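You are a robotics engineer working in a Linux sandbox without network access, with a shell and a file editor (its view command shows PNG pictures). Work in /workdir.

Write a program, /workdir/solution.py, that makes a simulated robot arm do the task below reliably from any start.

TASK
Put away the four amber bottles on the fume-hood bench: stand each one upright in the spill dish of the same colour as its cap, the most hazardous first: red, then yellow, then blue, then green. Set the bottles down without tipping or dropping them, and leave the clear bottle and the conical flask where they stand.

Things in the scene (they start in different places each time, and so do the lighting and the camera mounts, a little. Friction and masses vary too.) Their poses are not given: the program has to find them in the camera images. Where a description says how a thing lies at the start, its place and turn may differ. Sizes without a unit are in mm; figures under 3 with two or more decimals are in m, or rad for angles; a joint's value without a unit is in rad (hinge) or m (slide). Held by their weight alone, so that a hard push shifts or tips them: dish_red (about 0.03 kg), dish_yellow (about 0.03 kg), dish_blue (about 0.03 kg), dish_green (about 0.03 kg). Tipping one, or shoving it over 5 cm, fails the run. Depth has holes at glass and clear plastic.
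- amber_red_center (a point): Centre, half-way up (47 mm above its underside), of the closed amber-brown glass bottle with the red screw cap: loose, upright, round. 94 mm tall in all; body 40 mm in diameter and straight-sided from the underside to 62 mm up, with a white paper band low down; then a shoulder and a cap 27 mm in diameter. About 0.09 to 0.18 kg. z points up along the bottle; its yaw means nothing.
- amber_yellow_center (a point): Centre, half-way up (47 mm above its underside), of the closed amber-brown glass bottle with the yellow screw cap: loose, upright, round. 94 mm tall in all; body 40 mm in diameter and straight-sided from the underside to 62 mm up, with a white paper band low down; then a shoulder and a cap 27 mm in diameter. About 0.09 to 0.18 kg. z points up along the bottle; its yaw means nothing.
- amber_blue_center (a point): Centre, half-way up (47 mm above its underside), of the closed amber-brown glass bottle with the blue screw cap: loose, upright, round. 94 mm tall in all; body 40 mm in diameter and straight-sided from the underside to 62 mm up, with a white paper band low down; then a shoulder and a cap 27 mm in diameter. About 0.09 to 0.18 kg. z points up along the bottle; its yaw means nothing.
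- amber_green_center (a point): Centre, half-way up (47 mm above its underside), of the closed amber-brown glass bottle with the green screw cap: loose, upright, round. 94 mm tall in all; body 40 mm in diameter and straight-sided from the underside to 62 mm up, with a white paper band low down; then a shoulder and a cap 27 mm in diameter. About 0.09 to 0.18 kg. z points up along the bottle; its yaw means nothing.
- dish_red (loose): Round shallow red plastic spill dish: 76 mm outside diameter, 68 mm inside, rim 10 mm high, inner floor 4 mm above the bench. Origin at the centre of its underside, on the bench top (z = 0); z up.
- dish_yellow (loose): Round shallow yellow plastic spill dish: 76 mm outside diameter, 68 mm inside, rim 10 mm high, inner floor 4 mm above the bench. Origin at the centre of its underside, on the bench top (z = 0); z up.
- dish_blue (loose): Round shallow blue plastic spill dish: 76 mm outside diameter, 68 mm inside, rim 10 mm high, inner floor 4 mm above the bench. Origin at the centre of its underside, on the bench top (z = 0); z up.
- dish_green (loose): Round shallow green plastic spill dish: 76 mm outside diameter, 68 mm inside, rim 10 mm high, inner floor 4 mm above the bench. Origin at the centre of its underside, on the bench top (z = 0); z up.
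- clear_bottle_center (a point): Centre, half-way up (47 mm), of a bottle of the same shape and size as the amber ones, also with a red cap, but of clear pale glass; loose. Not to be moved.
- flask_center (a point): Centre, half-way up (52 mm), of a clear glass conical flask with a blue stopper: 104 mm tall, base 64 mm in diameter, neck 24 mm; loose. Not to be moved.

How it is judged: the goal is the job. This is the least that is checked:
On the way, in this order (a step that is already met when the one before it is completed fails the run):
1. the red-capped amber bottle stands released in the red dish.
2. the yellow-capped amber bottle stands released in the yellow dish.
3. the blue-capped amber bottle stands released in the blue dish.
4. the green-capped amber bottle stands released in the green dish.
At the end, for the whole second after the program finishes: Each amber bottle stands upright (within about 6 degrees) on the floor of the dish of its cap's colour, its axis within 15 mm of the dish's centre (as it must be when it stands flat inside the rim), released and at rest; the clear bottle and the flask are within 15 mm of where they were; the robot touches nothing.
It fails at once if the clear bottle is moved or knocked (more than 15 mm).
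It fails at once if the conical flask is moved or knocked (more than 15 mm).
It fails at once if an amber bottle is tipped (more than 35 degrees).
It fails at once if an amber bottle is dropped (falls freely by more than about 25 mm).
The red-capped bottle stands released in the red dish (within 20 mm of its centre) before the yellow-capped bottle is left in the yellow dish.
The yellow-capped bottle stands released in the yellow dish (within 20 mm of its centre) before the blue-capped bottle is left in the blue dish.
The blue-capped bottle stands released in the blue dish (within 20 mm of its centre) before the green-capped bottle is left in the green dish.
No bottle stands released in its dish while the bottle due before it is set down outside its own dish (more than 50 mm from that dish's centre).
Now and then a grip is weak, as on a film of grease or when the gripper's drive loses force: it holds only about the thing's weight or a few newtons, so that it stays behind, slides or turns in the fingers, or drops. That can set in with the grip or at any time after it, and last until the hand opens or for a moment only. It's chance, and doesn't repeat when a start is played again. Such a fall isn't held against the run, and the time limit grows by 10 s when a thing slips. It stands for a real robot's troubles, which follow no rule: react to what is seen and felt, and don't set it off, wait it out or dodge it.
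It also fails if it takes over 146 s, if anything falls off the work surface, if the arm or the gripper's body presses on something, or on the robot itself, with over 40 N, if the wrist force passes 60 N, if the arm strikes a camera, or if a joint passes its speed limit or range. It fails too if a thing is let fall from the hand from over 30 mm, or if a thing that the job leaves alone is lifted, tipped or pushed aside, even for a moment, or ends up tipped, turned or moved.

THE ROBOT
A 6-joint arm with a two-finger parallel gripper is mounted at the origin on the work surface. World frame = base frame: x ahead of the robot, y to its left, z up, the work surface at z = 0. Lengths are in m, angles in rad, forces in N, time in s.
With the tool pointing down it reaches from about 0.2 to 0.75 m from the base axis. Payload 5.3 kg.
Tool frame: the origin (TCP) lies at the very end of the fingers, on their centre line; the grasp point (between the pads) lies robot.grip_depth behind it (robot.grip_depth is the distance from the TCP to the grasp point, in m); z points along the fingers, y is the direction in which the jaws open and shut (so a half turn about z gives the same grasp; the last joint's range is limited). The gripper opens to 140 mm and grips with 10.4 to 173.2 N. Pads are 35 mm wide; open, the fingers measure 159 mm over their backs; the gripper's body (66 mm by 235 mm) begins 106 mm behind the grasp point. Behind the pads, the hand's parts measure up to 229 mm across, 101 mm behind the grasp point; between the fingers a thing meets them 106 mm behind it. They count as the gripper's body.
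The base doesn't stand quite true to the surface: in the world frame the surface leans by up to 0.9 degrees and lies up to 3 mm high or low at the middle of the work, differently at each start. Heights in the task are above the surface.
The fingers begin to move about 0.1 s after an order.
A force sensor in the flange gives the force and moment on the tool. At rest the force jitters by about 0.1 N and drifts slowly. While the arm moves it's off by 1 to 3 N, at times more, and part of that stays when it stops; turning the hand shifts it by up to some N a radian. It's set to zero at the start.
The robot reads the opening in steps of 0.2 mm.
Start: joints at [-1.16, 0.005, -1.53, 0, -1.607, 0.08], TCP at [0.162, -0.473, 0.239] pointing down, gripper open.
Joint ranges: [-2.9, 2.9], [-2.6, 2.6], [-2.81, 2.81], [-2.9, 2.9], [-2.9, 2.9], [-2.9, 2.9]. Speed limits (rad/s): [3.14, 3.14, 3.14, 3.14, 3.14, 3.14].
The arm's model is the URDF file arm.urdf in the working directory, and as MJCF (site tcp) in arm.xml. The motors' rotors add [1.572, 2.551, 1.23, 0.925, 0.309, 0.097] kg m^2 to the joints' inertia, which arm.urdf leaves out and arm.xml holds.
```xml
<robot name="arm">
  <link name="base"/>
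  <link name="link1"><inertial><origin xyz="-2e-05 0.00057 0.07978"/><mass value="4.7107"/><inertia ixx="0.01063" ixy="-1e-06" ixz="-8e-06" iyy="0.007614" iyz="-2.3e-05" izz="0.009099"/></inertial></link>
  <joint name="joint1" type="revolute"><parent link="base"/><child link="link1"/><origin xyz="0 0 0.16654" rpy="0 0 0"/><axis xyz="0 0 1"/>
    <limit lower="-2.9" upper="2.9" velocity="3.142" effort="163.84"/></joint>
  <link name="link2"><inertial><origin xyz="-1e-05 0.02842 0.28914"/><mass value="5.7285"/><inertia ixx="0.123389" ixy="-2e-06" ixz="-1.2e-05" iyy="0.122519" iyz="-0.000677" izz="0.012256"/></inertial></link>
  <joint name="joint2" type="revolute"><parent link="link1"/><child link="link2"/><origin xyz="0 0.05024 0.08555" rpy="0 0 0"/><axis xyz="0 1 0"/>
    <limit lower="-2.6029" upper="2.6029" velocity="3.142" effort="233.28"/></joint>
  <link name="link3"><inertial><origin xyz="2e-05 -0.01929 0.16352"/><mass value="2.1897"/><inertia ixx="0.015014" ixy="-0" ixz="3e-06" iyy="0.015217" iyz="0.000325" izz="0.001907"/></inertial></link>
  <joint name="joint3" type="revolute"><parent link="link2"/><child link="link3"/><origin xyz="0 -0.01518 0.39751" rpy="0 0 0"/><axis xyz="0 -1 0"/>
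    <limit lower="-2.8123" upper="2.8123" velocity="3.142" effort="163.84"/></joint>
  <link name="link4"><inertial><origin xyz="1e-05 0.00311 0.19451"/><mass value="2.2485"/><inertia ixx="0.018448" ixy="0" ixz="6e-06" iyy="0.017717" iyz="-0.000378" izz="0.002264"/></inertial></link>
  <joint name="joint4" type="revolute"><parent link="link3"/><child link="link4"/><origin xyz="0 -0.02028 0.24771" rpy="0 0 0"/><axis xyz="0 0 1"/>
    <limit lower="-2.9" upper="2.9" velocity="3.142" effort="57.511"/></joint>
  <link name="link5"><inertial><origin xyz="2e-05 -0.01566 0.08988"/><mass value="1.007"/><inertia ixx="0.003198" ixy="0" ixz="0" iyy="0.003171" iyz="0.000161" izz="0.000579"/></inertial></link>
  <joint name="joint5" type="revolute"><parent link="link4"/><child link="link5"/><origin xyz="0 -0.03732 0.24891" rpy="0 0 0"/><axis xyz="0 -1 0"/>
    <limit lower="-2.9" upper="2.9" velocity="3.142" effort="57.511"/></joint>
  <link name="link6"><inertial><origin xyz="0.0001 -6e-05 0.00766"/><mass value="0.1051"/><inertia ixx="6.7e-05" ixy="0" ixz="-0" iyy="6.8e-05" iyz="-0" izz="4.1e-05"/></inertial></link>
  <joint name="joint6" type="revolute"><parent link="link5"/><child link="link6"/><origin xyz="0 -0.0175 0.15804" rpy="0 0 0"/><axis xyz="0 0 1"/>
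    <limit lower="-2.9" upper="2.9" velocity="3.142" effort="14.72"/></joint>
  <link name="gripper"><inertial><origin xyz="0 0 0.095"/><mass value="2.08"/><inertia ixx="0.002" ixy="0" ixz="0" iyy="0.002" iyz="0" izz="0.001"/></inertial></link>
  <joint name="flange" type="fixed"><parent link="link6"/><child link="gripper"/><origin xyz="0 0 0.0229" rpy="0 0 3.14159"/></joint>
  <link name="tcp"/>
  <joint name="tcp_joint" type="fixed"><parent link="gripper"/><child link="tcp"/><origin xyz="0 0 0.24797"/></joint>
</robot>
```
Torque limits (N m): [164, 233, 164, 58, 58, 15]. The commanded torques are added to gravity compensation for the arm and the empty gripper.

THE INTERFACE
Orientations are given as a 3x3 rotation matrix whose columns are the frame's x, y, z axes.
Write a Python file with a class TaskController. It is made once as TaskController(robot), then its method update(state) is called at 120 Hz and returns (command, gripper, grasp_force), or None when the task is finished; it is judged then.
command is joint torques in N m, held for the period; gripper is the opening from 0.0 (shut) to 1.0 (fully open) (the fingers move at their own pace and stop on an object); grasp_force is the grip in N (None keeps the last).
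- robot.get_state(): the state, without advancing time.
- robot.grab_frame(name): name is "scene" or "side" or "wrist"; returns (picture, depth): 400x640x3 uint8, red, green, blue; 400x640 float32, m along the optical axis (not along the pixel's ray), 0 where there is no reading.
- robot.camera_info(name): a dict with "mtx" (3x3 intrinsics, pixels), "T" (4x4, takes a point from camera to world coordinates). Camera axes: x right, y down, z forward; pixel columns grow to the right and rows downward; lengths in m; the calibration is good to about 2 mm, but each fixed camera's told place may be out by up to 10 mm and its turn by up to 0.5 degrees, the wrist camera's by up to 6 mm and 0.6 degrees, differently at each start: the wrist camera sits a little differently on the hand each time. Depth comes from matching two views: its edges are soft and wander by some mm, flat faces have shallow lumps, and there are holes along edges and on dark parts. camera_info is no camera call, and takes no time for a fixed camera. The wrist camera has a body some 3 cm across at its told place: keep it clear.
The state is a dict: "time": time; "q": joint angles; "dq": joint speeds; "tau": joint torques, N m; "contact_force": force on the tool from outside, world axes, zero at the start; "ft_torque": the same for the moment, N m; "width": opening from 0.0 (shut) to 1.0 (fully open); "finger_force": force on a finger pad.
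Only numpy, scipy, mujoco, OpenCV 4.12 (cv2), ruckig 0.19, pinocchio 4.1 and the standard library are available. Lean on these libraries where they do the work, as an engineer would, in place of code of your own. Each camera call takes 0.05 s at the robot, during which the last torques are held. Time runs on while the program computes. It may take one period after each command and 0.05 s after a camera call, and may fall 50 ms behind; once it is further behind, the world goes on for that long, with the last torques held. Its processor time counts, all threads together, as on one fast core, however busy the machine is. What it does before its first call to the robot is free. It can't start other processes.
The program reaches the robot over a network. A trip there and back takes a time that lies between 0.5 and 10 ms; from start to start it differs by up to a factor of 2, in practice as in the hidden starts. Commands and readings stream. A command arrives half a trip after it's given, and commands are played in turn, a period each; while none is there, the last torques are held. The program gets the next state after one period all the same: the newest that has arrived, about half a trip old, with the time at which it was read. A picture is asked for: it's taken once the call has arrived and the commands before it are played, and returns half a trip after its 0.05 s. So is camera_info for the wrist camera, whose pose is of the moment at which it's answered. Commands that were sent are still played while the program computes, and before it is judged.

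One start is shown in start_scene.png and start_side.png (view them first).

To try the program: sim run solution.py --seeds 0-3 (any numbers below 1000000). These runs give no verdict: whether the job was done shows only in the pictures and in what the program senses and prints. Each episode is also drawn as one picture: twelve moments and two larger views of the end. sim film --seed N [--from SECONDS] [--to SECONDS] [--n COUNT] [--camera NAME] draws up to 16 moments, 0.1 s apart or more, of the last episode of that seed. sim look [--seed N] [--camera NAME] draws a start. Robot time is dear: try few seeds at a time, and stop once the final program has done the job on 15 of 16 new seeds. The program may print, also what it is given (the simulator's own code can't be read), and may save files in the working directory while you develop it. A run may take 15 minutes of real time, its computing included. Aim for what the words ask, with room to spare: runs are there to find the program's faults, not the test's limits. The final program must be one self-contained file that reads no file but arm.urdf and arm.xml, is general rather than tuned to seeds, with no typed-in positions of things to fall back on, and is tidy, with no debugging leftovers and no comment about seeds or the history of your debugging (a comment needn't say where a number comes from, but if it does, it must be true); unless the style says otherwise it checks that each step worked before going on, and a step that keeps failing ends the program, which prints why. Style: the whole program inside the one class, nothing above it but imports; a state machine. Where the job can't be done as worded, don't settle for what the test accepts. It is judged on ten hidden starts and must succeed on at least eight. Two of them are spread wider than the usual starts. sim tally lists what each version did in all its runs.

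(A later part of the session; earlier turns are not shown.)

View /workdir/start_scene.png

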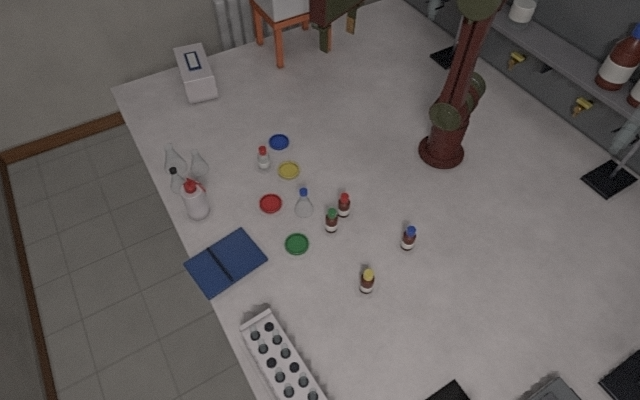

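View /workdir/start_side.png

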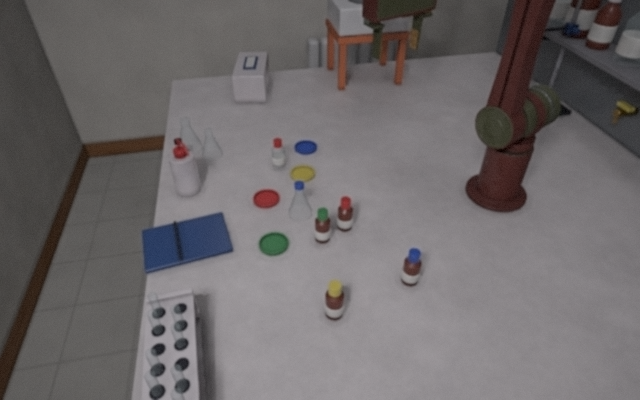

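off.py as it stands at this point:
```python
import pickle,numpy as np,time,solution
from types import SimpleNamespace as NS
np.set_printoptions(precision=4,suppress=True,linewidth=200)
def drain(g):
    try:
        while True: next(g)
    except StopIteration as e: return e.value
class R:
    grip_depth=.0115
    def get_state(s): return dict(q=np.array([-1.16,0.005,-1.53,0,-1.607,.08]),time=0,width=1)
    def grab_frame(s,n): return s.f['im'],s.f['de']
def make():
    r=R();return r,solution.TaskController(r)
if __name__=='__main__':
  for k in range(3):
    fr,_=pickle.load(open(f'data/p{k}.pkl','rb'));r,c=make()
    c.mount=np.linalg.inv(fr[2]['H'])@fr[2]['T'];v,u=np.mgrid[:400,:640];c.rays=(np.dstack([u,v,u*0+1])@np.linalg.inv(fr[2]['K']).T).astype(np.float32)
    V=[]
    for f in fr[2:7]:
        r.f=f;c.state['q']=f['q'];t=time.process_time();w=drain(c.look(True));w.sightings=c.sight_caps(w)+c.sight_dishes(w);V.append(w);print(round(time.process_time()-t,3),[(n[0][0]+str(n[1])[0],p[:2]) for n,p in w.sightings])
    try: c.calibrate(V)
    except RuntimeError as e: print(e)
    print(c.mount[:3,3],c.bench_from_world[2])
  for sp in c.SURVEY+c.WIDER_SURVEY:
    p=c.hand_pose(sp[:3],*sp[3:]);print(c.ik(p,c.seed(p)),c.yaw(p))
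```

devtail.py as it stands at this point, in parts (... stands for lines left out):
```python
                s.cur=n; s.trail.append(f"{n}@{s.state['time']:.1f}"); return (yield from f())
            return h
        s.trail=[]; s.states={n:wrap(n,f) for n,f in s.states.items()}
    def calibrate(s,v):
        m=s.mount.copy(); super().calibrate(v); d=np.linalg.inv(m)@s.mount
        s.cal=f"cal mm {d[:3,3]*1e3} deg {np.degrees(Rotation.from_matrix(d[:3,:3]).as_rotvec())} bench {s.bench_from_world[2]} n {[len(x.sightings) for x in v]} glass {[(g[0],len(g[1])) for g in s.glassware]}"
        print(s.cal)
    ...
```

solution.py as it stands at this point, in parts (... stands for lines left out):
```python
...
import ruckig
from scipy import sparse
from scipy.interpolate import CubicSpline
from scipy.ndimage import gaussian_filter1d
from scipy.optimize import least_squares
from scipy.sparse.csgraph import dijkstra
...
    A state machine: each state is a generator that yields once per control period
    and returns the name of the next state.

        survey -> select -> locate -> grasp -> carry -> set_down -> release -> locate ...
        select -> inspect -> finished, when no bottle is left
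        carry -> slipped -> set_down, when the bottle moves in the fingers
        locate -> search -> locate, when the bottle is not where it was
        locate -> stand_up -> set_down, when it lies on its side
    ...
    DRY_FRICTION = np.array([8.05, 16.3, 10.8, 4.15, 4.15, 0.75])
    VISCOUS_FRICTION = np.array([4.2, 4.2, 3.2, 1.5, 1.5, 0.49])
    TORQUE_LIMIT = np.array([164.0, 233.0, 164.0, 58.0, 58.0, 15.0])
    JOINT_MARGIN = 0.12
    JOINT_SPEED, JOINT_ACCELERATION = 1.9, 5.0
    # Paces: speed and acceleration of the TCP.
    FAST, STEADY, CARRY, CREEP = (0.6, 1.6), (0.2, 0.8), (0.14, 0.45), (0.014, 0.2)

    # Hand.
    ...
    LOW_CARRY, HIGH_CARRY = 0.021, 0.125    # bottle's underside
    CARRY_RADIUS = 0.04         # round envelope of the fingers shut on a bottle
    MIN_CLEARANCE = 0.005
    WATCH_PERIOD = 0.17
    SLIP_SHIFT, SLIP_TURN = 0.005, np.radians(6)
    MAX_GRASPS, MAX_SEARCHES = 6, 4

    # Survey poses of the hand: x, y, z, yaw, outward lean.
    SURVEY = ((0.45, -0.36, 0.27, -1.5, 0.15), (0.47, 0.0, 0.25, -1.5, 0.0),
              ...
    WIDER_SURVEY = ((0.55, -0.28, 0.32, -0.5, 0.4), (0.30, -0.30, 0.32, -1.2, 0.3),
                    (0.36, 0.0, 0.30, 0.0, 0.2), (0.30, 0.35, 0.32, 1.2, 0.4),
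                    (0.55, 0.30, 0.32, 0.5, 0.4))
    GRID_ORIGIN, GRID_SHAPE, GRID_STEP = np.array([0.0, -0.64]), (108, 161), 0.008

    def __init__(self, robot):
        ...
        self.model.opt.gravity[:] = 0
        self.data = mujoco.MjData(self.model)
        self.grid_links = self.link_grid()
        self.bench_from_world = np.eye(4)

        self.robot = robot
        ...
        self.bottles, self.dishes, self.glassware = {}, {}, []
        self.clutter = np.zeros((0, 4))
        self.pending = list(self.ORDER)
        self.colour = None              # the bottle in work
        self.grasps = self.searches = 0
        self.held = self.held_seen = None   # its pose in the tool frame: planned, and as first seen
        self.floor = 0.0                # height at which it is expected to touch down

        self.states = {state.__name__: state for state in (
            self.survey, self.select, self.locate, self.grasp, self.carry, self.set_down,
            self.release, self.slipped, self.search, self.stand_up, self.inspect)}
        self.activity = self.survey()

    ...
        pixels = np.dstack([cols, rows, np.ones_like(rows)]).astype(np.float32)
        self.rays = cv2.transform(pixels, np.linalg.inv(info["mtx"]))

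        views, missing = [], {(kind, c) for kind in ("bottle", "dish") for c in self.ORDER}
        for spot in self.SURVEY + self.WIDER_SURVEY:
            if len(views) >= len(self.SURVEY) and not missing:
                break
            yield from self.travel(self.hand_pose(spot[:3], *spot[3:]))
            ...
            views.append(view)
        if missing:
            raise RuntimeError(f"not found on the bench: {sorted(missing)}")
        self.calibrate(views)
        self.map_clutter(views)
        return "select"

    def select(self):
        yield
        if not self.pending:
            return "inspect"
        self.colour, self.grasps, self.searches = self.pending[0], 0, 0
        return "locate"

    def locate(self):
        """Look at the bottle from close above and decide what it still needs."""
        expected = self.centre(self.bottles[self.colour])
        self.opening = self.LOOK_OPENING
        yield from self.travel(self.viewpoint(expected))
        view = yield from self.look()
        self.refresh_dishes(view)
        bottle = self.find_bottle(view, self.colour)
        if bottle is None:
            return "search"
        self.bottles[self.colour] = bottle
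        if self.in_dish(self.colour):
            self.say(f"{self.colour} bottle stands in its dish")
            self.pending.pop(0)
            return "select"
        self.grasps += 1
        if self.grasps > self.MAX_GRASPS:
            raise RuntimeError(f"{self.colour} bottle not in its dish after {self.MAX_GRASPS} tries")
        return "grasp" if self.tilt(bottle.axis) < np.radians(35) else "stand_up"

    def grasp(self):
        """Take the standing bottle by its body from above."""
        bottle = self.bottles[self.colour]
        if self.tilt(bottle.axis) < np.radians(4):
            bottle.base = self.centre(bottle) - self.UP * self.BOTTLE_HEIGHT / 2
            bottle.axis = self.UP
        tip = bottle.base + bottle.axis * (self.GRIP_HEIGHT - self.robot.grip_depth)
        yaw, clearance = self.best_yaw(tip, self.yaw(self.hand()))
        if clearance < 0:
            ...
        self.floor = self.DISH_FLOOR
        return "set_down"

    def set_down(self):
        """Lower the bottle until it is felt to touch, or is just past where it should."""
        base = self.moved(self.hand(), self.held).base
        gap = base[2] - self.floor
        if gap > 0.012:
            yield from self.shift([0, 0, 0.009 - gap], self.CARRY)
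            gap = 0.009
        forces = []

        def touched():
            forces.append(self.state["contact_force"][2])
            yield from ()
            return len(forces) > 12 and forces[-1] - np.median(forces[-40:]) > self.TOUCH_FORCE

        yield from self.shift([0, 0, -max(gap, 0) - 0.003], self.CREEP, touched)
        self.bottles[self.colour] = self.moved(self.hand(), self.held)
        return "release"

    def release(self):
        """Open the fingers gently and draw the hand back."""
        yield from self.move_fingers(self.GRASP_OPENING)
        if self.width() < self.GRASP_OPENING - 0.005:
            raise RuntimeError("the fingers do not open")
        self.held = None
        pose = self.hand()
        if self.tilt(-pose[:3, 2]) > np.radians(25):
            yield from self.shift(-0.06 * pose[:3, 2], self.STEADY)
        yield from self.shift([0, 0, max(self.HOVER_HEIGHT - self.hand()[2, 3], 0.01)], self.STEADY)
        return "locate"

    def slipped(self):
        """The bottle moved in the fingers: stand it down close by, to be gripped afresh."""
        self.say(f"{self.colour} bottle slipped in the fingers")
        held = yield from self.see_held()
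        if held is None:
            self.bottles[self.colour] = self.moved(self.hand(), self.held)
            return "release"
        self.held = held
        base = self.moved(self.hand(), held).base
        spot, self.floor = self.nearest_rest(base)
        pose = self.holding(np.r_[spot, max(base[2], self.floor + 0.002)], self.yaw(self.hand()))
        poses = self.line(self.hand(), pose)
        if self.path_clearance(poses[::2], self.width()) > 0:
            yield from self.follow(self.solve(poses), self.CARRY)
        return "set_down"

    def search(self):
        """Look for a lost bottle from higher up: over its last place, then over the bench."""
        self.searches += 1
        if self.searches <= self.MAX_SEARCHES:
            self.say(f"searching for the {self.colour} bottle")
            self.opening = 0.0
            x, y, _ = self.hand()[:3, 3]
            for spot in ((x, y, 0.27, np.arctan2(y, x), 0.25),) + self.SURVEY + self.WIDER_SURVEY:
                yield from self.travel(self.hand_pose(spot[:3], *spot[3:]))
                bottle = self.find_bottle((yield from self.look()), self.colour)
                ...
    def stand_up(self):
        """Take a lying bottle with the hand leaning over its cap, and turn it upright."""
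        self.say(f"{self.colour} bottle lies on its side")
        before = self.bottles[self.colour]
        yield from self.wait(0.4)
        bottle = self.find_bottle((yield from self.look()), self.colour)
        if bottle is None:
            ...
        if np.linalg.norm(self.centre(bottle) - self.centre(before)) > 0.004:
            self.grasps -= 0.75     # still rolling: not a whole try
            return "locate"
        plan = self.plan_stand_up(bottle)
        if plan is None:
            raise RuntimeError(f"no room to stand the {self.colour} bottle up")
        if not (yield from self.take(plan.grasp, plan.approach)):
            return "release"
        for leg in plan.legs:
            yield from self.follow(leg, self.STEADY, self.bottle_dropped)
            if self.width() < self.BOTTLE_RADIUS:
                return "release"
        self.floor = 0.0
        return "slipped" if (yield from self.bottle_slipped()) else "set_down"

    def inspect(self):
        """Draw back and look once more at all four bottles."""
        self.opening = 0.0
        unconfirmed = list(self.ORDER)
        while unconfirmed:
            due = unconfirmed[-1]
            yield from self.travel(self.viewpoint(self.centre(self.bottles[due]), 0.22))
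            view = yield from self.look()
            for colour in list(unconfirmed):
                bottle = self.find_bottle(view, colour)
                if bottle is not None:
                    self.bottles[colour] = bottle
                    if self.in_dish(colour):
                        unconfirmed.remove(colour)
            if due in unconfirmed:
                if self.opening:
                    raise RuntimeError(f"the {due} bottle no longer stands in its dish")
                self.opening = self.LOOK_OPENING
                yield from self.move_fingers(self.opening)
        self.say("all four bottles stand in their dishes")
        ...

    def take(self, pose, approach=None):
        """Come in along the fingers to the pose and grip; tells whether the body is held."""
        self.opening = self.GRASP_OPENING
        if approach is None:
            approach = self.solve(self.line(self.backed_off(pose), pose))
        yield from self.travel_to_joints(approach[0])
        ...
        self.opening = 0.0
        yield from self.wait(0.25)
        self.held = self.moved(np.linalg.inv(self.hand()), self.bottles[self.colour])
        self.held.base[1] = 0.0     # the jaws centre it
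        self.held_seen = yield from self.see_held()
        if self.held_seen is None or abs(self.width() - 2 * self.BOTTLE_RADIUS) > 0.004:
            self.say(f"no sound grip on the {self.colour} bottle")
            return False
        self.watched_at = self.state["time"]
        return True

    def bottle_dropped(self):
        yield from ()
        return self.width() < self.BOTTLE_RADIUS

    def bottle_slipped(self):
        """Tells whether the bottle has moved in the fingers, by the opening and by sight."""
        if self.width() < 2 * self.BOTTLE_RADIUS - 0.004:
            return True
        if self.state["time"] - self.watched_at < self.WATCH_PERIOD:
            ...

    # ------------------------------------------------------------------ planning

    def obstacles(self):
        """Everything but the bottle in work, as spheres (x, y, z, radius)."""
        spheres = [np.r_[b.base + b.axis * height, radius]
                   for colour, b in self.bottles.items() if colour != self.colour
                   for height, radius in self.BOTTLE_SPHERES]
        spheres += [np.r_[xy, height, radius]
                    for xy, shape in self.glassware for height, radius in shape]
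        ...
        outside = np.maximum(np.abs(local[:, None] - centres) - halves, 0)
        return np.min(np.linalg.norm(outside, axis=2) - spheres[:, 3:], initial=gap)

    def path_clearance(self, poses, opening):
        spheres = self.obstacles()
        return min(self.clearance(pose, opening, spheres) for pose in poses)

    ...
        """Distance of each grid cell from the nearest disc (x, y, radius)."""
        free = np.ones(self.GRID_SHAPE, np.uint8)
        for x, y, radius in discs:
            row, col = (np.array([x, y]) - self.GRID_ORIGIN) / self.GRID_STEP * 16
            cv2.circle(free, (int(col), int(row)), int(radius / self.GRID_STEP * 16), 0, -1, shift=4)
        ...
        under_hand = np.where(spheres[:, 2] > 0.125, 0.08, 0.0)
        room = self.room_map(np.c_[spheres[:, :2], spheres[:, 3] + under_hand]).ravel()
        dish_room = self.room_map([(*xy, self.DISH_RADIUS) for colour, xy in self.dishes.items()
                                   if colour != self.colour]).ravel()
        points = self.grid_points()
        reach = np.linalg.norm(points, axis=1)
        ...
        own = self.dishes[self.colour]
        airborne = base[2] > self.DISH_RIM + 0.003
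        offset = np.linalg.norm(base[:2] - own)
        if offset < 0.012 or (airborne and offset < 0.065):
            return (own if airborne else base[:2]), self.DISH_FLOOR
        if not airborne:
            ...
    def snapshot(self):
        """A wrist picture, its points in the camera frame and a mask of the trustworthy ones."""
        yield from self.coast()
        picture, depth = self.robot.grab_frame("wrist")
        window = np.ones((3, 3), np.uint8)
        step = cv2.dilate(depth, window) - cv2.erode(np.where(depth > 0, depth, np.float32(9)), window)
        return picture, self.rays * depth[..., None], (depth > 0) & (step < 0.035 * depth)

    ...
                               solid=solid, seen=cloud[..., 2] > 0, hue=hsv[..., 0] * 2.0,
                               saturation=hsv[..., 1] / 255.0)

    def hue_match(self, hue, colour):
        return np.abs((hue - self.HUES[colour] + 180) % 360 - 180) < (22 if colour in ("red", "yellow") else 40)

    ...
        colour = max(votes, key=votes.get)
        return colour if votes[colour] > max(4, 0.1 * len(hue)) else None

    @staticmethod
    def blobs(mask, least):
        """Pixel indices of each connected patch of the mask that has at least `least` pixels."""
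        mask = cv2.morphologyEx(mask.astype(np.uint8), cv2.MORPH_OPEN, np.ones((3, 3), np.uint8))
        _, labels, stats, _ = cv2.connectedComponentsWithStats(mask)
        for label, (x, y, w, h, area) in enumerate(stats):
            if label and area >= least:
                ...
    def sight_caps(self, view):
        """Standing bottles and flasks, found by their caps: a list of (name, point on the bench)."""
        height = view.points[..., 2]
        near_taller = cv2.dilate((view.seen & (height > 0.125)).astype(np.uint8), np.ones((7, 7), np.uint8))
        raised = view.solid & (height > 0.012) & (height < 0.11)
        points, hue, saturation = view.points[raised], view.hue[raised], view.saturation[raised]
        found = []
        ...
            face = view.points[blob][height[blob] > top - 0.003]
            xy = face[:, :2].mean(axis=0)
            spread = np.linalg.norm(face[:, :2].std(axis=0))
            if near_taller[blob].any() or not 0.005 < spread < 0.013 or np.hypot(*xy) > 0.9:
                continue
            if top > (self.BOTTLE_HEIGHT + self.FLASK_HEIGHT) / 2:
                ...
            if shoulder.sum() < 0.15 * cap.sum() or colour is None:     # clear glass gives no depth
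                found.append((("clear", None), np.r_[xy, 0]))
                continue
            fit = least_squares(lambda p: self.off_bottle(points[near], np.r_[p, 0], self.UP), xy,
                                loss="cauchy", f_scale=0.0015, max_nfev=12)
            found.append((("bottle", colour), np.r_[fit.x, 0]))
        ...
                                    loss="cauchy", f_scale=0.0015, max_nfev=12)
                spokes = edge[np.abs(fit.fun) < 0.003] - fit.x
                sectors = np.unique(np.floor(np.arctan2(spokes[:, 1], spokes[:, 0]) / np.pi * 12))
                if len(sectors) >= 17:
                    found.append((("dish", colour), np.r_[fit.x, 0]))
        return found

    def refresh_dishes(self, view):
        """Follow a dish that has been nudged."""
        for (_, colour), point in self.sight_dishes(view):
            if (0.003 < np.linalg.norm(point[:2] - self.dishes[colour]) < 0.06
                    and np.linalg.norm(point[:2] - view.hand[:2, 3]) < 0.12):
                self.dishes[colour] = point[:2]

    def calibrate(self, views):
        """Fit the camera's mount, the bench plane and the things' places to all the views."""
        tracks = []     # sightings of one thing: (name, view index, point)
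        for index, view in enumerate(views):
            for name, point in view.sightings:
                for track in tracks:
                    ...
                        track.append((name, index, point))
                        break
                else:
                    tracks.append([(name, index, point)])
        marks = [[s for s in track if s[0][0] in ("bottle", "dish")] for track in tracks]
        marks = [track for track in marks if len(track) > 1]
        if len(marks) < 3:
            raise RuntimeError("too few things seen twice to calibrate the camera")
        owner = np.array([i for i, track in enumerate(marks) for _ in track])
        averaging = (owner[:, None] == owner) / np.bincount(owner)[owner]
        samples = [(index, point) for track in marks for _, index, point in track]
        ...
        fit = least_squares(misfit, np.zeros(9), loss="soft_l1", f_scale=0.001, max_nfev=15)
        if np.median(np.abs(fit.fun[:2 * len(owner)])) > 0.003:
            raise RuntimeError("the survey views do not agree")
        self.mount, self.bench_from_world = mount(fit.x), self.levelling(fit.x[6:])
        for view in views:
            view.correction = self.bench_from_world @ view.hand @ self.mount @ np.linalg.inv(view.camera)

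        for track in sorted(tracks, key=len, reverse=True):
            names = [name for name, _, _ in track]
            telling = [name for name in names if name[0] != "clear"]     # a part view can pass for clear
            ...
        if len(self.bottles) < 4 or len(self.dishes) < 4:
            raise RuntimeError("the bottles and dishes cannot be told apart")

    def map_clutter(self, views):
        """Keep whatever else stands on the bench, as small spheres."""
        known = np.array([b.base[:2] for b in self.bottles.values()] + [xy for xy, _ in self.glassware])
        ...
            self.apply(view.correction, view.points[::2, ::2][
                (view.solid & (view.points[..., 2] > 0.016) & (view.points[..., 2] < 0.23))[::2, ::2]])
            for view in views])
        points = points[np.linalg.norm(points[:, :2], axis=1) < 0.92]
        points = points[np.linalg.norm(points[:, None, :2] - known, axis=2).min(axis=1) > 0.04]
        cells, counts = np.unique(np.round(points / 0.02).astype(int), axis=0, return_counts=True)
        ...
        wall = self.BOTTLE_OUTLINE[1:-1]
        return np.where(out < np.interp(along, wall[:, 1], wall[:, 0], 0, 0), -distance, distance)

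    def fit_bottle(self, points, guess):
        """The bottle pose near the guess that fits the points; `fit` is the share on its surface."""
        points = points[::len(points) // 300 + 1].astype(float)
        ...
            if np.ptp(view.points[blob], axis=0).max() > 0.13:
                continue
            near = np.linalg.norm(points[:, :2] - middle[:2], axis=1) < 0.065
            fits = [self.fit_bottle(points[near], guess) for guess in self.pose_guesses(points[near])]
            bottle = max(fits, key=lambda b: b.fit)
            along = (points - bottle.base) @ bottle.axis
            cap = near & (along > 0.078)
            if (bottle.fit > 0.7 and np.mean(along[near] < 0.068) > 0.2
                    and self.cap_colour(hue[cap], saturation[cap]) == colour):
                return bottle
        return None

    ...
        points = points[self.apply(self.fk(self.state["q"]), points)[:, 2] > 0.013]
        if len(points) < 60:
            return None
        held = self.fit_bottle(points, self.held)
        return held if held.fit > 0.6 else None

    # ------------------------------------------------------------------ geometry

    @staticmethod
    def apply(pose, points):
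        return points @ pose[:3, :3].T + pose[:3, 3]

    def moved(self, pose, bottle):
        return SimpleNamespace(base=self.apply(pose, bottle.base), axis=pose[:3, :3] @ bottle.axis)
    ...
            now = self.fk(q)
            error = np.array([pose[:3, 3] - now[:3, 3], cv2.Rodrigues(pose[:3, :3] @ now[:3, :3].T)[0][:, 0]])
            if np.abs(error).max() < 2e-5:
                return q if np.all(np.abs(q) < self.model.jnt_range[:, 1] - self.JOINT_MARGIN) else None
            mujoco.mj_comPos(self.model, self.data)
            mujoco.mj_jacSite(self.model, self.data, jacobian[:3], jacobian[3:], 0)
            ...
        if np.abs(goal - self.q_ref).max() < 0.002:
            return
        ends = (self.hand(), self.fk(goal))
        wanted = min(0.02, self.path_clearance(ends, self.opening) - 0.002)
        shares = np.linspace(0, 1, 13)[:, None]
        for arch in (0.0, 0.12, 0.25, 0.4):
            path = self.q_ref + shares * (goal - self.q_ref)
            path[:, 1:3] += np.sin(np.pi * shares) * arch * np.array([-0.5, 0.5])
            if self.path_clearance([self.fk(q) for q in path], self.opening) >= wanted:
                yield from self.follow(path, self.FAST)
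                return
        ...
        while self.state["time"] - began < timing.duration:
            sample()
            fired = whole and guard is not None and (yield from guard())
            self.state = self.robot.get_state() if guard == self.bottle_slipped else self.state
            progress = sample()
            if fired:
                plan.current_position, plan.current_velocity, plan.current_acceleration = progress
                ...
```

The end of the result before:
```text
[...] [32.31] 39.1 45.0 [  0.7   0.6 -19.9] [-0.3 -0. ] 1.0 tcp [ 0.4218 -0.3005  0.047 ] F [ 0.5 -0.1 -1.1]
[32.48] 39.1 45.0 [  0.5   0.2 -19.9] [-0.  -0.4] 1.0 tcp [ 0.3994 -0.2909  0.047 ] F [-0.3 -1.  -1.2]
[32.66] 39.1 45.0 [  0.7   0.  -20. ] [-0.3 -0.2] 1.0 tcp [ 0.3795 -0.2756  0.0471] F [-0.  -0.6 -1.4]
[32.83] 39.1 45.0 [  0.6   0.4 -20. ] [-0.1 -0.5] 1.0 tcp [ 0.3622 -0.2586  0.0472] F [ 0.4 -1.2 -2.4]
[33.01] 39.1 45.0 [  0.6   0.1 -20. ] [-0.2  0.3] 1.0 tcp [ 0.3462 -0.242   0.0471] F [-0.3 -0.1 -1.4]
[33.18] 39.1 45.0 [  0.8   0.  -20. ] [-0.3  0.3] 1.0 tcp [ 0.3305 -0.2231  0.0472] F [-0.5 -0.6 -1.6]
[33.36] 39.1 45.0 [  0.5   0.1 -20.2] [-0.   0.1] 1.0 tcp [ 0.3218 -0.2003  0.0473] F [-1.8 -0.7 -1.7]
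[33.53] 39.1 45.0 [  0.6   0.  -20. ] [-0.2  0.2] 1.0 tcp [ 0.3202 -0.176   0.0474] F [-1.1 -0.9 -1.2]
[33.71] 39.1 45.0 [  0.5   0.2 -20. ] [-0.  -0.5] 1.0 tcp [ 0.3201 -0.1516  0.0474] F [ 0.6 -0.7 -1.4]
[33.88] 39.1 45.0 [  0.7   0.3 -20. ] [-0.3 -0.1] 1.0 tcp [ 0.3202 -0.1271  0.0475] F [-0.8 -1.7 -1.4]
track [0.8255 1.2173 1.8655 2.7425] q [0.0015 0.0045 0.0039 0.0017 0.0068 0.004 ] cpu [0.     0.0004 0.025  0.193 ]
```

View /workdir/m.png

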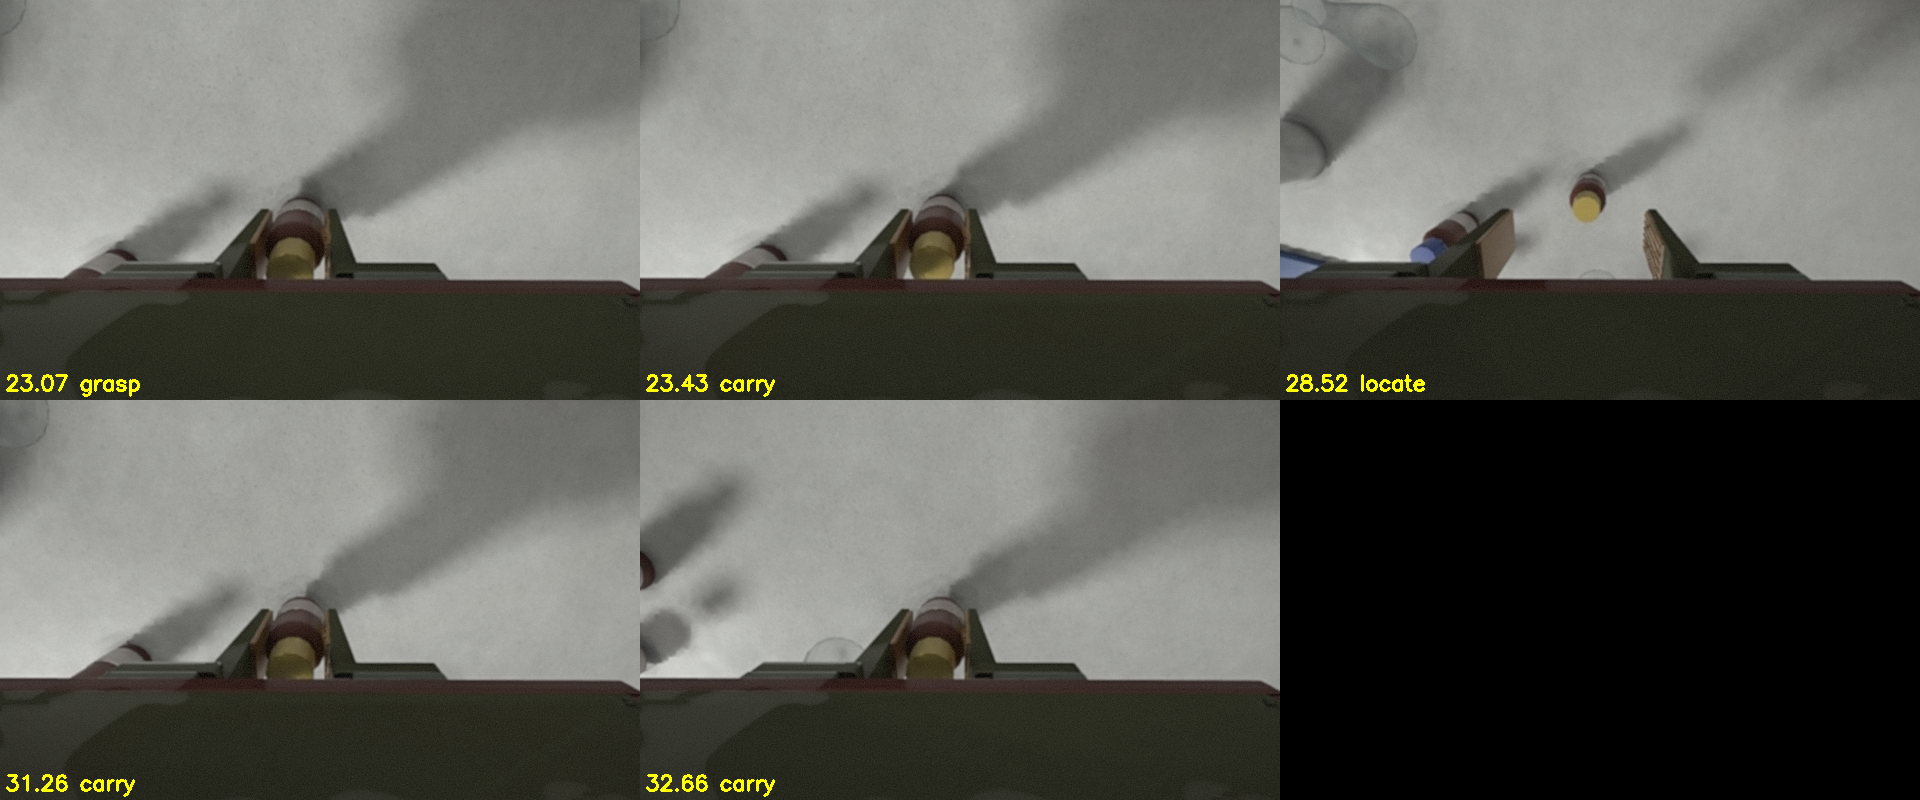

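```bash
cd /workdir; cat > ed.py <<'E'
import re
s=open('solution.py').read()
def rep(a,b):
    global s
    assert s.count(a)==1,(s.count(a),a); s=s.replace(a,b)
def meth(name,new):
    global s
    m=re.search(r'    def %s\(.*?(?=\n    (def |@|# ---))'%name,s,re.S); s=s[:m.start()]+new.strip('\n')+'\n'+s[m.end():]
def save(): open('solution.py','w').write(s)
E
cat > e1.py <<'E'
from ed import *
import ed
rep('''        survey -> select -> locate -> grasp -> carry -> set_down -> release -> locate ...
        select -> inspect -> finished, when no bottle is left
''','''        survey -> select -> view_dish -> locate -> grasp -> carry -> set_down -> release -> locate
        locate -> select, when the bottle stands in its dish
        select -> inspect -> finished, when no bottle is left
''')
rep('''    JOINT_MARGIN = 0.12
''','''    JOINT_LIMIT = np.array([2.75, 2.4, 2.5, 2.75, 2.2, 2.75])   # inside the ranges, clear of the arm itself
''')
rep("self.model.jnt_range[:, 1] - self.JOINT_MARGIN","self.JOINT_LIMIT")
rep("(0.14, 0.45), (0.014, 0.2)","(0.12, 0.45), (0.016, 0.2)")
rep("WATCH_PERIOD = 0.17","WATCH_PERIOD = 0.14")
rep("    MAX_GRASPS, MAX_SEARCHES = 6, 4\n","    UPRIGHT = np.radians(6)     # a bottle at rest leans less than this only when it stands flat\n    MAX_GRASPS, MAX_SEARCHES = 7, 4\n")
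a=ed.s.index("    SURVEY = ");b=ed.s.index("    GRID_ORIGIN")
ed.s=ed.s[:a]+'''    SURVEY = ((0.45, -0.33, 0.29, -1.5, 0.0), (0.48, -0.08, 0.29, -1.5, 0.0),
              (0.60, -0.16, 0.29, 0.0, 0.1), (0.38, 0.0, 0.29, 0.0, 0.0),
              (0.60, 0.16, 0.29, 0.0, 0.1), (0.45, 0.33, 0.29, 1.5, 0.0),
              (0.48, 0.08, 0.29, 1.5, 0.0))
    WIDER_SURVEY = ((0.52, 0.0, 0.36, 0.0, 0.0), (0.32, 0.42, 0.33, 0.9, 0.0),
                    (0.52, 0.38, 0.33, 0.6, 0.1), (0.52, -0.38, 0.33, -0.6, 0.1),
                    (0.32, -0.40, 0.33, -0.9, 0.0))
'''+ed.s[b:]
rep('''        self.colour = None              # the bottle in work
''','''        self.unconfirmed = list(self.ORDER)
        self.colour = None              # the bottle in work
        self.dish_viewed = False        # its dish has been looked at since it was last gripped
''')
rep('''        self.floor = 0.0                # height at which it is expected to touch down
''','''        self.floor = 0.0                # height at which it is expected to touch down
        self.watched_at = 0.0
''')
rep('''self.survey, self.select, self.locate, self.grasp, self.carry, self.set_down,
            self.release, self.slipped,''','''self.survey, self.select, self.view_dish, self.locate, self.grasp, self.carry,
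            self.set_down, self.release, self.slipped,''')
rep('''for c in self.ORDER}
        for spot''','''for c in self.ORDER}
        missing |= {("clear", "red"), ("flask", "blue")}
        for spot''')
meth('select','''
    def select(self):
        yield
        if not self.pending:
            return "inspect"
        self.colour, self.grasps, self.searches = self.pending[0], 0, 0
        return "view_dish"

    def view_dish(self):
        """Check from close above where the dish stands now."""
        self.refresh_dishes((yield from self.look_at(self.dishes[self.colour])))
        self.dish_viewed = True
        return "locate"
''')
meth('locate','''
    def locate(self):
        """Look at the bottle from close above and decide what it still needs."""
        view = yield from self.look_at(self.centre(self.bottles[self.colour]))
        self.dish_viewed |= self.colour in self.refresh_dishes(view)
        bottle = self.find_bottle(view, self.colour)
        if bottle is None:
            return "search"
        self.bottles[self.colour] = bottle
        if self.in_dish(self.colour):
            self.say(f"{self.colour} bottle stands in its dish")
            self.pending.pop(0)
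            return "select"
        if not self.dish_viewed:
            return "view_dish"
        self.grasps += 1
        if self.grasps > self.MAX_GRASPS:
            raise RuntimeError(f"{self.colour} bottle not in its dish after {self.MAX_GRASPS} tries")
        return "grasp" if self.tilt(bottle.axis) < np.radians(35) else "stand_up"
''')
rep('''        if self.tilt(bottle.axis) < np.radians(4):
            bottle.base = self.centre(bottle) - self.UP * self.BOTTLE_HEIGHT / 2
            bottle.axis = self.UP
''','')
meth('set_down','''
    def set_down(self):
        """Lower the bottle until it is felt to touch, or is just past where it should."""
        def gap():
            return self.moved(self.hand(), self.held).base[2] - self.floor

        def touched():
            yield from ()
            forces.append(self.state["contact_force"][2])
            return forces[-1] - np.median(forces[-40:]) > self.TOUCH_FORCE

        if gap() > 0.025:
            yield from self.shift([0, 0, 0.015 - gap()], self.CARRY)
        hanging = self.state["contact_force"][2]
        for _ in range(4):
            forces = []
            yield from self.shift([0, 0, -max(gap(), 0) - 0.003], self.CREEP, touched)
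            if gap() < 0.002 or self.state["contact_force"][2] - hanging > self.TOUCH_FORCE:
                self.bottles[self.colour] = self.moved(self.hand(), self.held)
                return "release"
        raise RuntimeError(f"the {self.colour} bottle will not go down")
''')
meth('release','''
    def release(self):
        """Open the fingers gently, as far as there is room, and draw the hand back."""
        pose = self.hand()
        room = self.path_clearance([pose], 2 * self.BOTTLE_RADIUS) - 0.002
        opening = min(2 * (self.BOTTLE_RADIUS + max(room, 0.004)), self.GRASP_OPENING)
        yield from self.move_fingers(opening)
        if self.width() < opening - 0.004:
            raise RuntimeError("the fingers do not open")
        self.held = None
        if self.tilt(-pose[:3, 2]) > np.radians(10):
            yield from self.shift(-0.06 * pose[:3, 2], self.STEADY)
        yield from self.shift([0, 0, max(self.HOVER_HEIGHT - self.hand()[2, 3], 0.01)], self.STEADY)
        return "locate"
''')
meth('slipped','''
    def slipped(self):
        """The grip has weakened or the bottle has moved: stand it down close by, to grip it afresh."""
        self.say(f"the grip on the {self.colour} bottle is slipping")
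        self.held = (yield from self.see_held()) or self.held
        self.bottles[self.colour] = self.moved(self.hand(), self.held)
        if self.width() < self.BOTTLE_RADIUS:
            return "release"
        base = self.bottles[self.colour].base
        spot, self.floor = self.nearest_rest(base)
        pose = self.holding(np.r_[spot, max(base[2], self.floor + 0.002)], self.yaw(self.hand()))
        poses = self.line(self.hand(), pose)
        path = self.solve(poses, strict=False)
        if path is not None and self.path_clearance(poses, self.width()) > 0:
            yield from self.follow(path, self.CARRY)
        return "set_down"
''')
rep("((x, y, 0.27, np.arctan2(y, x), 0.25),)","((x, y, 0.29, np.arctan2(y, x), 0.0),)")
rep('''            x, y, _ = self.hand()[:3, 3]
''','''            x, y = self.within_reach(self.centre(self.bottles[self.colour]))
''')
a=ed.s.index("        before = self.bottles[self.colour]\n");b=ed.s.index("        plan = self.plan_stand_up")
ed.s=ed.s[:a]+'''        for _ in range(10):
            before = self.centre(self.bottles[self.colour])
            yield from self.wait(0.3)
            bottle = self.find_bottle((yield from self.look_at(before)), self.colour)
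            if bottle is None:
                return "search"
            self.bottles[self.colour] = bottle
            if np.linalg.norm(self.centre(bottle) - before) < 0.003:
                break
        else:
            raise RuntimeError(f"the {self.colour} bottle keeps rolling")
'''+ed.s[b:]
rep('''            yield from self.follow(leg, self.STEADY, self.bottle_dropped)
            if self.width() < self.BOTTLE_RADIUS:
                return "release"
        self.floor = 0.0
        return "slipped" if (yield from self.bottle_slipped()) else "set_down"
''','''            if not (yield from self.follow(leg, self.CARRY, self.bottle_slipped)):
                return "slipped"
        self.floor = 0.0
        return "set_down"
''')
meth('inspect','''
    def inspect(self):
        """Draw back and look once more at each bottle; one that is amiss is taken in hand again."""
        self.colour = None
        while self.unconfirmed:
            due = self.unconfirmed[0]
            view = yield from self.look_at(self.dishes[due], 0.24)
            for colour in list(self.unconfirmed):
                bottle = self.find_bottle(view, colour)
                if bottle is not None and self.in_dish(colour, bottle):
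                    self.unconfirmed.remove(colour)
            if due in self.unconfirmed:
                self.unconfirmed.remove(due)
                self.pending = [due]
                return "select"
        self.say("all four bottles stand in their dishes")
        return "finished"
''')
rep("if self.in_dish(self.colour):","if self.in_dish(self.colour, bottle):")
meth('in_dish','''
    def in_dish(self, colour, bottle):
        return (self.tilt(bottle.axis) < self.UPRIGHT
                and abs(bottle.base[2] - self.DISH_FLOOR) < 0.003
                and np.linalg.norm(bottle.base[:2] - self.dishes[colour]) < 0.012)
''')
rep('''        self.opening = self.GRASP_OPENING
        if approach''','''        self.opening, self.dish_viewed = self.GRASP_OPENING, False
        if approach''')
rep('''        self.held.base[1] = 0.0     # the jaws centre it
''','''        self.held.base[1] = self.held.axis[1] = 0.0     # the jaws centre it
''')
rep("if self.held_seen is None or abs(self.width() - 2 * self.BOTTLE_RADIUS) > 0.004:","if self.held_seen is None or not self.grip_firm():")
meth('bottle_dropped','''
    def grip_firm(self):
        return (abs(self.width() - 2 * self.BOTTLE_RADIUS) < 0.004
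                and self.state["finger_force"] > self.GRIP_FORCE / 2)
''')
rep('''"""Tells whether the bottle has moved in the fingers, by the opening and by sight."""
        if self.width() < 2 * self.BOTTLE_RADIUS - 0.004:''','''"""Tells whether the grip is felt to fail, or the bottle is seen to move in the fingers."""
        if not self.grip_firm():''')
rep('''    def obstacles(self):
        """Everything but the bottle in work, as spheres (x, y, z, radius)."""''','''    def obstacles(self, every=False):
        """The things as spheres (x, y, z, radius), less the bottle in work unless `every`."""''')
rep("if colour != self.colour\n                   for height","if every or colour != self.colour\n                   for height")
rep('''    def path_clearance(self, poses, opening):
        spheres = self.obstacles()''','''    def path_clearance(self, poses, opening, every=False):
        spheres = self.obstacles(every)''')
rep("self.path_clearance(ends, self.opening)","self.path_clearance(ends, self.opening, every=True)")
rep("for q in path], self.opening) >= wanted","for q in path], self.opening, every=True) >= wanted")
meth('viewpoint','''
    @staticmethod
    def within_reach(point):
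        reach = np.hypot(*point[:2])
        return point[:2] * np.clip(reach, 0.24, 0.75) / reach

    def viewpoint(self, point, height):
        """A hand pose over the point, already turned for grasping there."""
        xy, here = self.within_reach(point), self.hand()
        yaw = self.yaw(here)
        if np.linalg.norm(xy - here[:2, 3]) > 0.01:
            yaw, _ = self.best_yaw(np.r_[xy, self.GRIP_HEIGHT - self.robot.grip_depth], yaw)
        return self.hand_pose(np.r_[xy, height], yaw)
''')
rep("(airborne and offset < 0.065)","(airborne and offset < self.DISH_RADIUS)")
rep('''        picture, depth = self.robot.grab_frame("wrist")
''','''        picture, depth = self.robot.grab_frame("wrist")
        self.state = self.robot.get_state()
''')
rep('''            self.state = self.robot.get_state() if guard == self.bottle_slipped else self.state
''','')
rep('''    def hue_match(''','''    def look_at(self, point, height=HOVER_HEIGHT):
        """A view from above the point, between the open fingers."""
        self.opening = self.LOOK_OPENING
        yield from self.travel(self.viewpoint(point, height))
        yield from self.move_fingers(self.LOOK_OPENING)
        return (yield from self.look())

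    def hue_match(''')
a=ed.s.index("            if near_taller[blob]");b=ed.s.index("            fit = least_squares(lambda p: self.off_bottle(points[near]")
ed.s=ed.s[:a]+'''            if cut_off[blob].any() or not 0.005 < spread < 0.013:
                continue
            near = np.linalg.norm(points[:, :2] - xy, axis=1) < 0.027
            cap = near & (points[:, 2] > 0.078)
            colour = self.cap_colour(hue[cap], saturation[cap])
            if colour is None or not 0.18 < np.hypot(*xy) < 0.85:
                continue
            if not self.is_amber(points[near, 2]):
                tall = top > (self.BOTTLE_HEIGHT + self.FLASK_HEIGHT) / 2
                found.append((("flask" if tall else "clear", colour), np.r_[xy, 0]))
                continue
'''+ed.s[b:]
rep('''        near_taller = cv2.dilate((view.seen & (height > 0.125)).astype(np.uint8), np.ones((7, 7), np.uint8))
''','''        cut_off = cv2.dilate((view.seen & (height > 0.125)).astype(np.uint8), np.ones((7, 7), np.uint8),
                             borderValue=1)     # beside something taller, or the picture's edge
''')
rep('''    @staticmethod
    def blobs(''','''    @staticmethod
    def is_amber(heights):
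        """Amber glass gives depth between the paper band and the cap; clear glass gives none."""
        return np.sum((heights > 0.045) & (heights < 0.068)) > 0.15 * np.sum(heights > 0.078)

    @staticmethod
    def blobs(''')
rep("len(sectors) >= 17","len(sectors) >= 15")
meth('refresh_dishes','''
    def refresh_dishes(self, view):
        """Update the dishes seen close below the hand, and return their colours."""
        seen = {colour: point[:2] for (_, colour), point in self.sight_dishes(view)
                if np.linalg.norm(point[:2] - view.hand[:2, 3]) < 0.07}
        self.dishes.update(seen)
        return set(seen)
''')
a=ed.s.index("        for track in sorted(tracks");b=ed.s.index("    def map_clutter")
ed.s=ed.s[:a]+'''
    def map_things(self, views, tracks):
        """Name each tracked thing by the views' vote and place it on the bench."""
        def amber_lead(track):
            return sum(1 if name[0] in ("bottle", "dish") else -1 for name, _, _ in track)

        for track in sorted(tracks, key=amber_lead, reverse=True):
            names = [name for name, _, _ in track]
            kind, colour = max(sorted(names), key=names.count)
            xy = np.median([self.apply(views[index].correction, point)[:2]
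                            for name, index, point in track if name == (kind, colour)], axis=0)
            if kind == "dish":
                self.dishes.setdefault(colour, xy)
            elif kind == "bottle" and colour not in self.bottles:
                self.bottles[colour] = SimpleNamespace(base=np.r_[xy, 0], axis=self.UP)
            else:
                self.glassware.append((xy, self.FLASK_SPHERES if colour == "blue" else self.BOTTLE_SPHERES))
        if len(self.bottles) < 4 or len(self.dishes) < 4:
            raise RuntimeError("the bottles and dishes cannot be told apart")

'''+ed.s[b:]
rep("np.linalg.inv(view.camera)\n\n\n","np.linalg.inv(view.camera)\n\n")
rep('''    def calibrate(self, views):
        """Fit the camera's mount, the bench plane and the things' places to all the views."""
        tracks = []     # sightings of one thing: (name, view index, point)
''','''    @staticmethod
    def track_things(views):
        """Gather the sightings, as (name, view index, point), into one list for each thing."""
        tracks = []
''')
rep('''                    tracks.append([(name, index, point)])
''','''                    tracks.append([(name, index, point)])
        return tracks

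    def calibrate(self, views, tracks):
        """Fit the camera's mount and the bench plane so that all the views agree."""
''')
rep('''        self.calibrate(views)
''','''        tracks = self.track_things(views)
        self.calibrate(views, tracks)
        self.map_things(views, tracks)
''')
rep("axis=1) < 0.92]","axis=1) < 1.05]")
meth('fit_bottle','''
    def fit_bottle(self, points, guesses, shifts, turns):
        """The bottle pose that fits the points best, shifted and turned from the best of the guesses.

        `shifts` and `turns` are the directions in which its centre and its axis are free to move.
        The result's `fit` is the share of the points close to it that lie on its surface.
        """
        points = points[::len(points) // 300 + 1].astype(float)
        guess = min(guesses, key=lambda g: np.minimum(np.abs(self.off_bottle(points, g.base, g.axis)), 0.008).sum())

        def pose(p):
            axis = guess.axis + 20 * p[len(shifts):] @ turns
            axis /= np.linalg.norm(axis)
            return self.centre(guess) + p[:len(shifts)] @ shifts - axis * self.BOTTLE_HEIGHT / 2, axis

        p = np.zeros(len(shifts) + len(turns))
        for scale in (0.004, 0.0015):
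            result = least_squares(lambda p: self.off_bottle(points, *pose(p)), p, loss="cauchy",
                                   f_scale=scale, x_scale=0.003, max_nfev=12, ftol=1e-3)
            p = result.x
        base, axis = pose(p)
        misses = np.abs(result.fun)
        return SimpleNamespace(base=base, axis=axis,
                               fit=np.sum(misses < 0.0025) / max(np.sum(misses < 0.02), len(points) / 2))
''')
rep('''            fits = [self.fit_bottle(points[near], guess) for guess in self.pose_guesses(points[near])]
''','''            fits = [self.fit_bottle(points[near], [guess], np.eye(3), null_space(guess.axis[None]).T)
                    for guess in self.pose_guesses(points[near])]
''')
rep("from scipy.ndimage","from scipy.linalg import null_space\nfrom scipy.ndimage")
rep('''            if (bottle.fit > 0.7 and np.mean(along[near] < 0.068) > 0.2
                    and self.cap_colour(hue[cap], saturation[cap]) == colour):
''','''            if (bottle.fit > 0.75 and self.is_amber(along[near])
                    and self.cap_colour(hue[cap], saturation[cap]) == colour):
                if self.tilt(bottle.axis) < self.UPRIGHT:
                    bottle.base, bottle.axis = self.centre(bottle) - self.UP * self.BOTTLE_HEIGHT / 2, self.UP
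''')
rep('''        held = self.fit_bottle(points, self.held)
        return held if held.fit > 0.6 else None
''','''        held = self.fit_bottle(points, [self.held], np.eye(3)[::2], self.in_jaw_plane(self.held))
        if held.fit < 0.9:
            guesses = self.slipped_poses()
            other = self.fit_bottle(points, guesses, np.eye(3)[::2], self.in_jaw_plane(self.held))
            held = max(held, other, key=lambda b: b.fit)
        return held if held.fit > 0.7 else None

    @staticmethod
    def in_jaw_plane(held):
        """The one direction in which the jaws let the bottle's axis turn."""
        return np.cross([0, 1, 0], held.axis)[None]

    def slipped_poses(self):
        """Poses that the held bottle may have come to, by turning between the pads and sliding down."""
        pivot, down = self.held.base + self.held.axis * self.GRIP_HEIGHT, -self.hand()[2, :3] * [1, 0, 1]
        axes = Rotation.from_rotvec(np.outer(np.radians(np.arange(-45, 46, 15)), [0, 1, 0])).apply(self.held.axis)
        return [SimpleNamespace(base=pivot + down * slide + [aside, 0, 0] - axis * self.GRIP_HEIGHT, axis=axis)
                for axis in axes for slide in np.arange(0, 0.045, 0.007) for aside in (-0.01, 0, 0.01)]
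''')
save()
d=open('devtail.py').read()
d=d.replace("def calibrate(s,v):\n        m=s.mount.copy(); super().calibrate(v);","def calibrate(s,v,t):\n        s.m0=s.mount.copy(); super().calibrate(v,t)\n    def refresh_dishes(s,v):\n        o=dict(s.dishes); r=super().refresh_dishes(v); print('    dish',{c:((s.dishes[c]-o[c])*1e3).round(1) for c in r}); return r\n    def map_things(s,v,t):\n        m=s.m0; super().map_things(v,t); print([''.join(n[0][0] for n,_,_ in x)+'-'+x[0][0][1] for x in t]);")
open('devtail.py','w').write(d)
E
python e1.py && cat > off2.py <<'E'
from off import *
import glob,sys
def load(p):
    D=pickle.load(open(p+'/run.pk','rb'));r,c=make()
    for k in ('mount','rays','bench_from_world','bottles','dishes','glassware','clutter'): setattr(c,k,D[k])
    F=[pickle.load(open(f,'rb')) for f in sorted(glob.glob(p+'/*.pkl'))]
    def use(f):
        r.f=dict(f,de=(f['de']/1e4).astype(np.float32));st=dict(q=f['q'],time=f['t'],width=f['w']);r.get_state=lambda:st;c.state=st;c.q_ref=f['q']
    return r,c,F,use
if __name__=='__main__':
  r,c,F,use=load('data/r4')
  for f in F:
    use(f)
    if f['st'] in('carry','slipped','grasp'):
        c.held=NS(base=np.array([0,0,.0265]),axis=np.array([0,0,-1.]));t=time.process_time();h=drain(c.see_held())
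        if f['st']!='carry' or h.fit<.97 or abs(c.centre(h)[2]+.02)>.001: print(f['t'],f['st'],c.centre(h)*1e3,np.degrees(h.axis[0]).round(1),h.fit,round(time.process_time()-t,3))
  o=c.is_amber
  def am(h): print(round(np.sum((h>.045)&(h<.068))/np.sum(h>.078),2),end=' ');return o(h)
  c.is_amber=am
  for f in F[:7]: use(f);print([n for n,_ in c.sight_caps(drain(c.look(True)))])
  for sp in c.SURVEY+c.WIDER_SURVEY:
    p=c.hand_pose(sp[:3],*sp[3:]);print(c.ik(p,c.seed(p)))
  for rr in (.2,.24,.75,.8):
   for z in (.026,.15,.29):
    p=c.hand_pose([rr,0,z],0);print(rr,z,c.ik(p,c.seed(p)))
E
python off2.py
```

```text
13.5 grasp [ -0.564    0.     -19.9866] -0.1 1.0 0.014
23.075 grasp [  0.2138   0.     -20.0336] -0.3 0.9956140350877193 0.01
23.4333 carry [ 0.3205  0.     -9.7555] -0.0 1.0 0.014
23.6667 slipped [ 0.2869  0.     -3.6951] 0.0 1.0 0.041
30.725 grasp [  0.6699   0.     -19.894 ] -0.0 1.0 0.01
45.275 grasp [  0.4066   0.     -19.8057] -0.3 1.0 0.009
45.6333 carry [ 0.344   0.     -9.8578] 0.0 1.0 0.012
45.8667 slipped [ 0.3261  0.     -3.3443] 0.1 0.995260663507109 0.039
53.025 grasp [  0.1604   0.     -19.7896] -0.4 1.0 0.01
66.1917 grasp [  0.0008   0.     -20.1204] 0.1 1.0 0.01
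66.6333 slipped [  0.2357   0.     -20.0828] 0.1 1.0 0.01
71.7083 grasp [  0.19     0.     -20.5122] 0.1 0.9956331877729258 0.01
[]
0.0 0.0 0.2 [('flask', 'blue'), ('clear', 'red'), ('bottle', 'green')]
0.62 0.0 1.04 [('bottle', 'blue'), ('clear', 'red'), ('bottle', 'red')]
0.3 [('bottle', 'red')]
0.0 [('clear', 'red')]
0.43 0.0 0.07 [('bottle', 'blue'), ('clear', 'red'), ('clear', 'yellow')]
0.61 0.81 1.09 0.0 [('bottle', 'red'), ('bottle', 'yellow'), ('bottle', 'blue'), ('clear', 'red')]
[-0.5746  0.178  -1.2559  0.0108 -1.7152  0.9269]
[-0.1018 -0.0139 -1.4536  0.0131 -1.7036  1.3999]
[-0.2261  0.2278 -1.1953  0.035  -1.6244 -0.2219]
[ 0.0809 -0.2846 -1.6896  0.0132 -1.736   0.0831]
[ 0.3333  0.2158 -1.2071 -0.0203 -1.6204  0.332 ]
[ 0.6912  0.1523 -1.2675  0.0105 -1.7138 -0.8072]
[ 0.2286 -0.0209 -1.4563  0.0129 -1.7037 -1.2697]
[ 0.0573  0.105  -1.184   0.0136 -1.8522  0.0611]
[ 0.9847  0.0884 -1.2534  0.0078 -1.7891  0.0864]
[ 0.6869  0.2898 -1.0279  0.0017 -1.7164  0.0878]
[-0.58    0.3164 -1.0132  0.0087 -1.7195  0.0222]
[-0.8303  0.0818 -1.2825  0.0087 -1.7873  0.0716]
0.2 0.026 None
0.2 0.15 [ 0.1637 -0.843  -2.2945  0.013  -1.6885  0.1652]
0.2 0.29 [ 0.1544 -0.7459 -1.9639  0.0138 -1.922   0.1592]
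0.24 0.026 [ 0.1429 -0.6695 -2.4681  0.0133 -1.3417  0.1399]
0.24 0.15 [ 0.1361 -0.7101 -2.2363  0.013  -1.614   0.1367]
0.24 0.29 [ 0.1285 -0.6419 -1.9161  0.0136 -1.8661  0.1324]
0.75 0.026 [ 0.0455  0.7218 -1.0498  0.0133 -1.3699  0.0429]
0.75 0.15 [ 0.0434  0.6895 -0.8479  0.0131 -1.6041  0.0438]
0.75 0.29 [ 0.0409  0.8228 -0.349   0.0142 -1.9697  0.0465]
0.8 0.026 [ 0.0427  0.8774 -0.8039  0.0131 -1.4602  0.0413]
0.8 0.15 [ 0.0407  0.8856 -0.5403  0.0132 -1.7156  0.0426]
0.8 0.29 None
```

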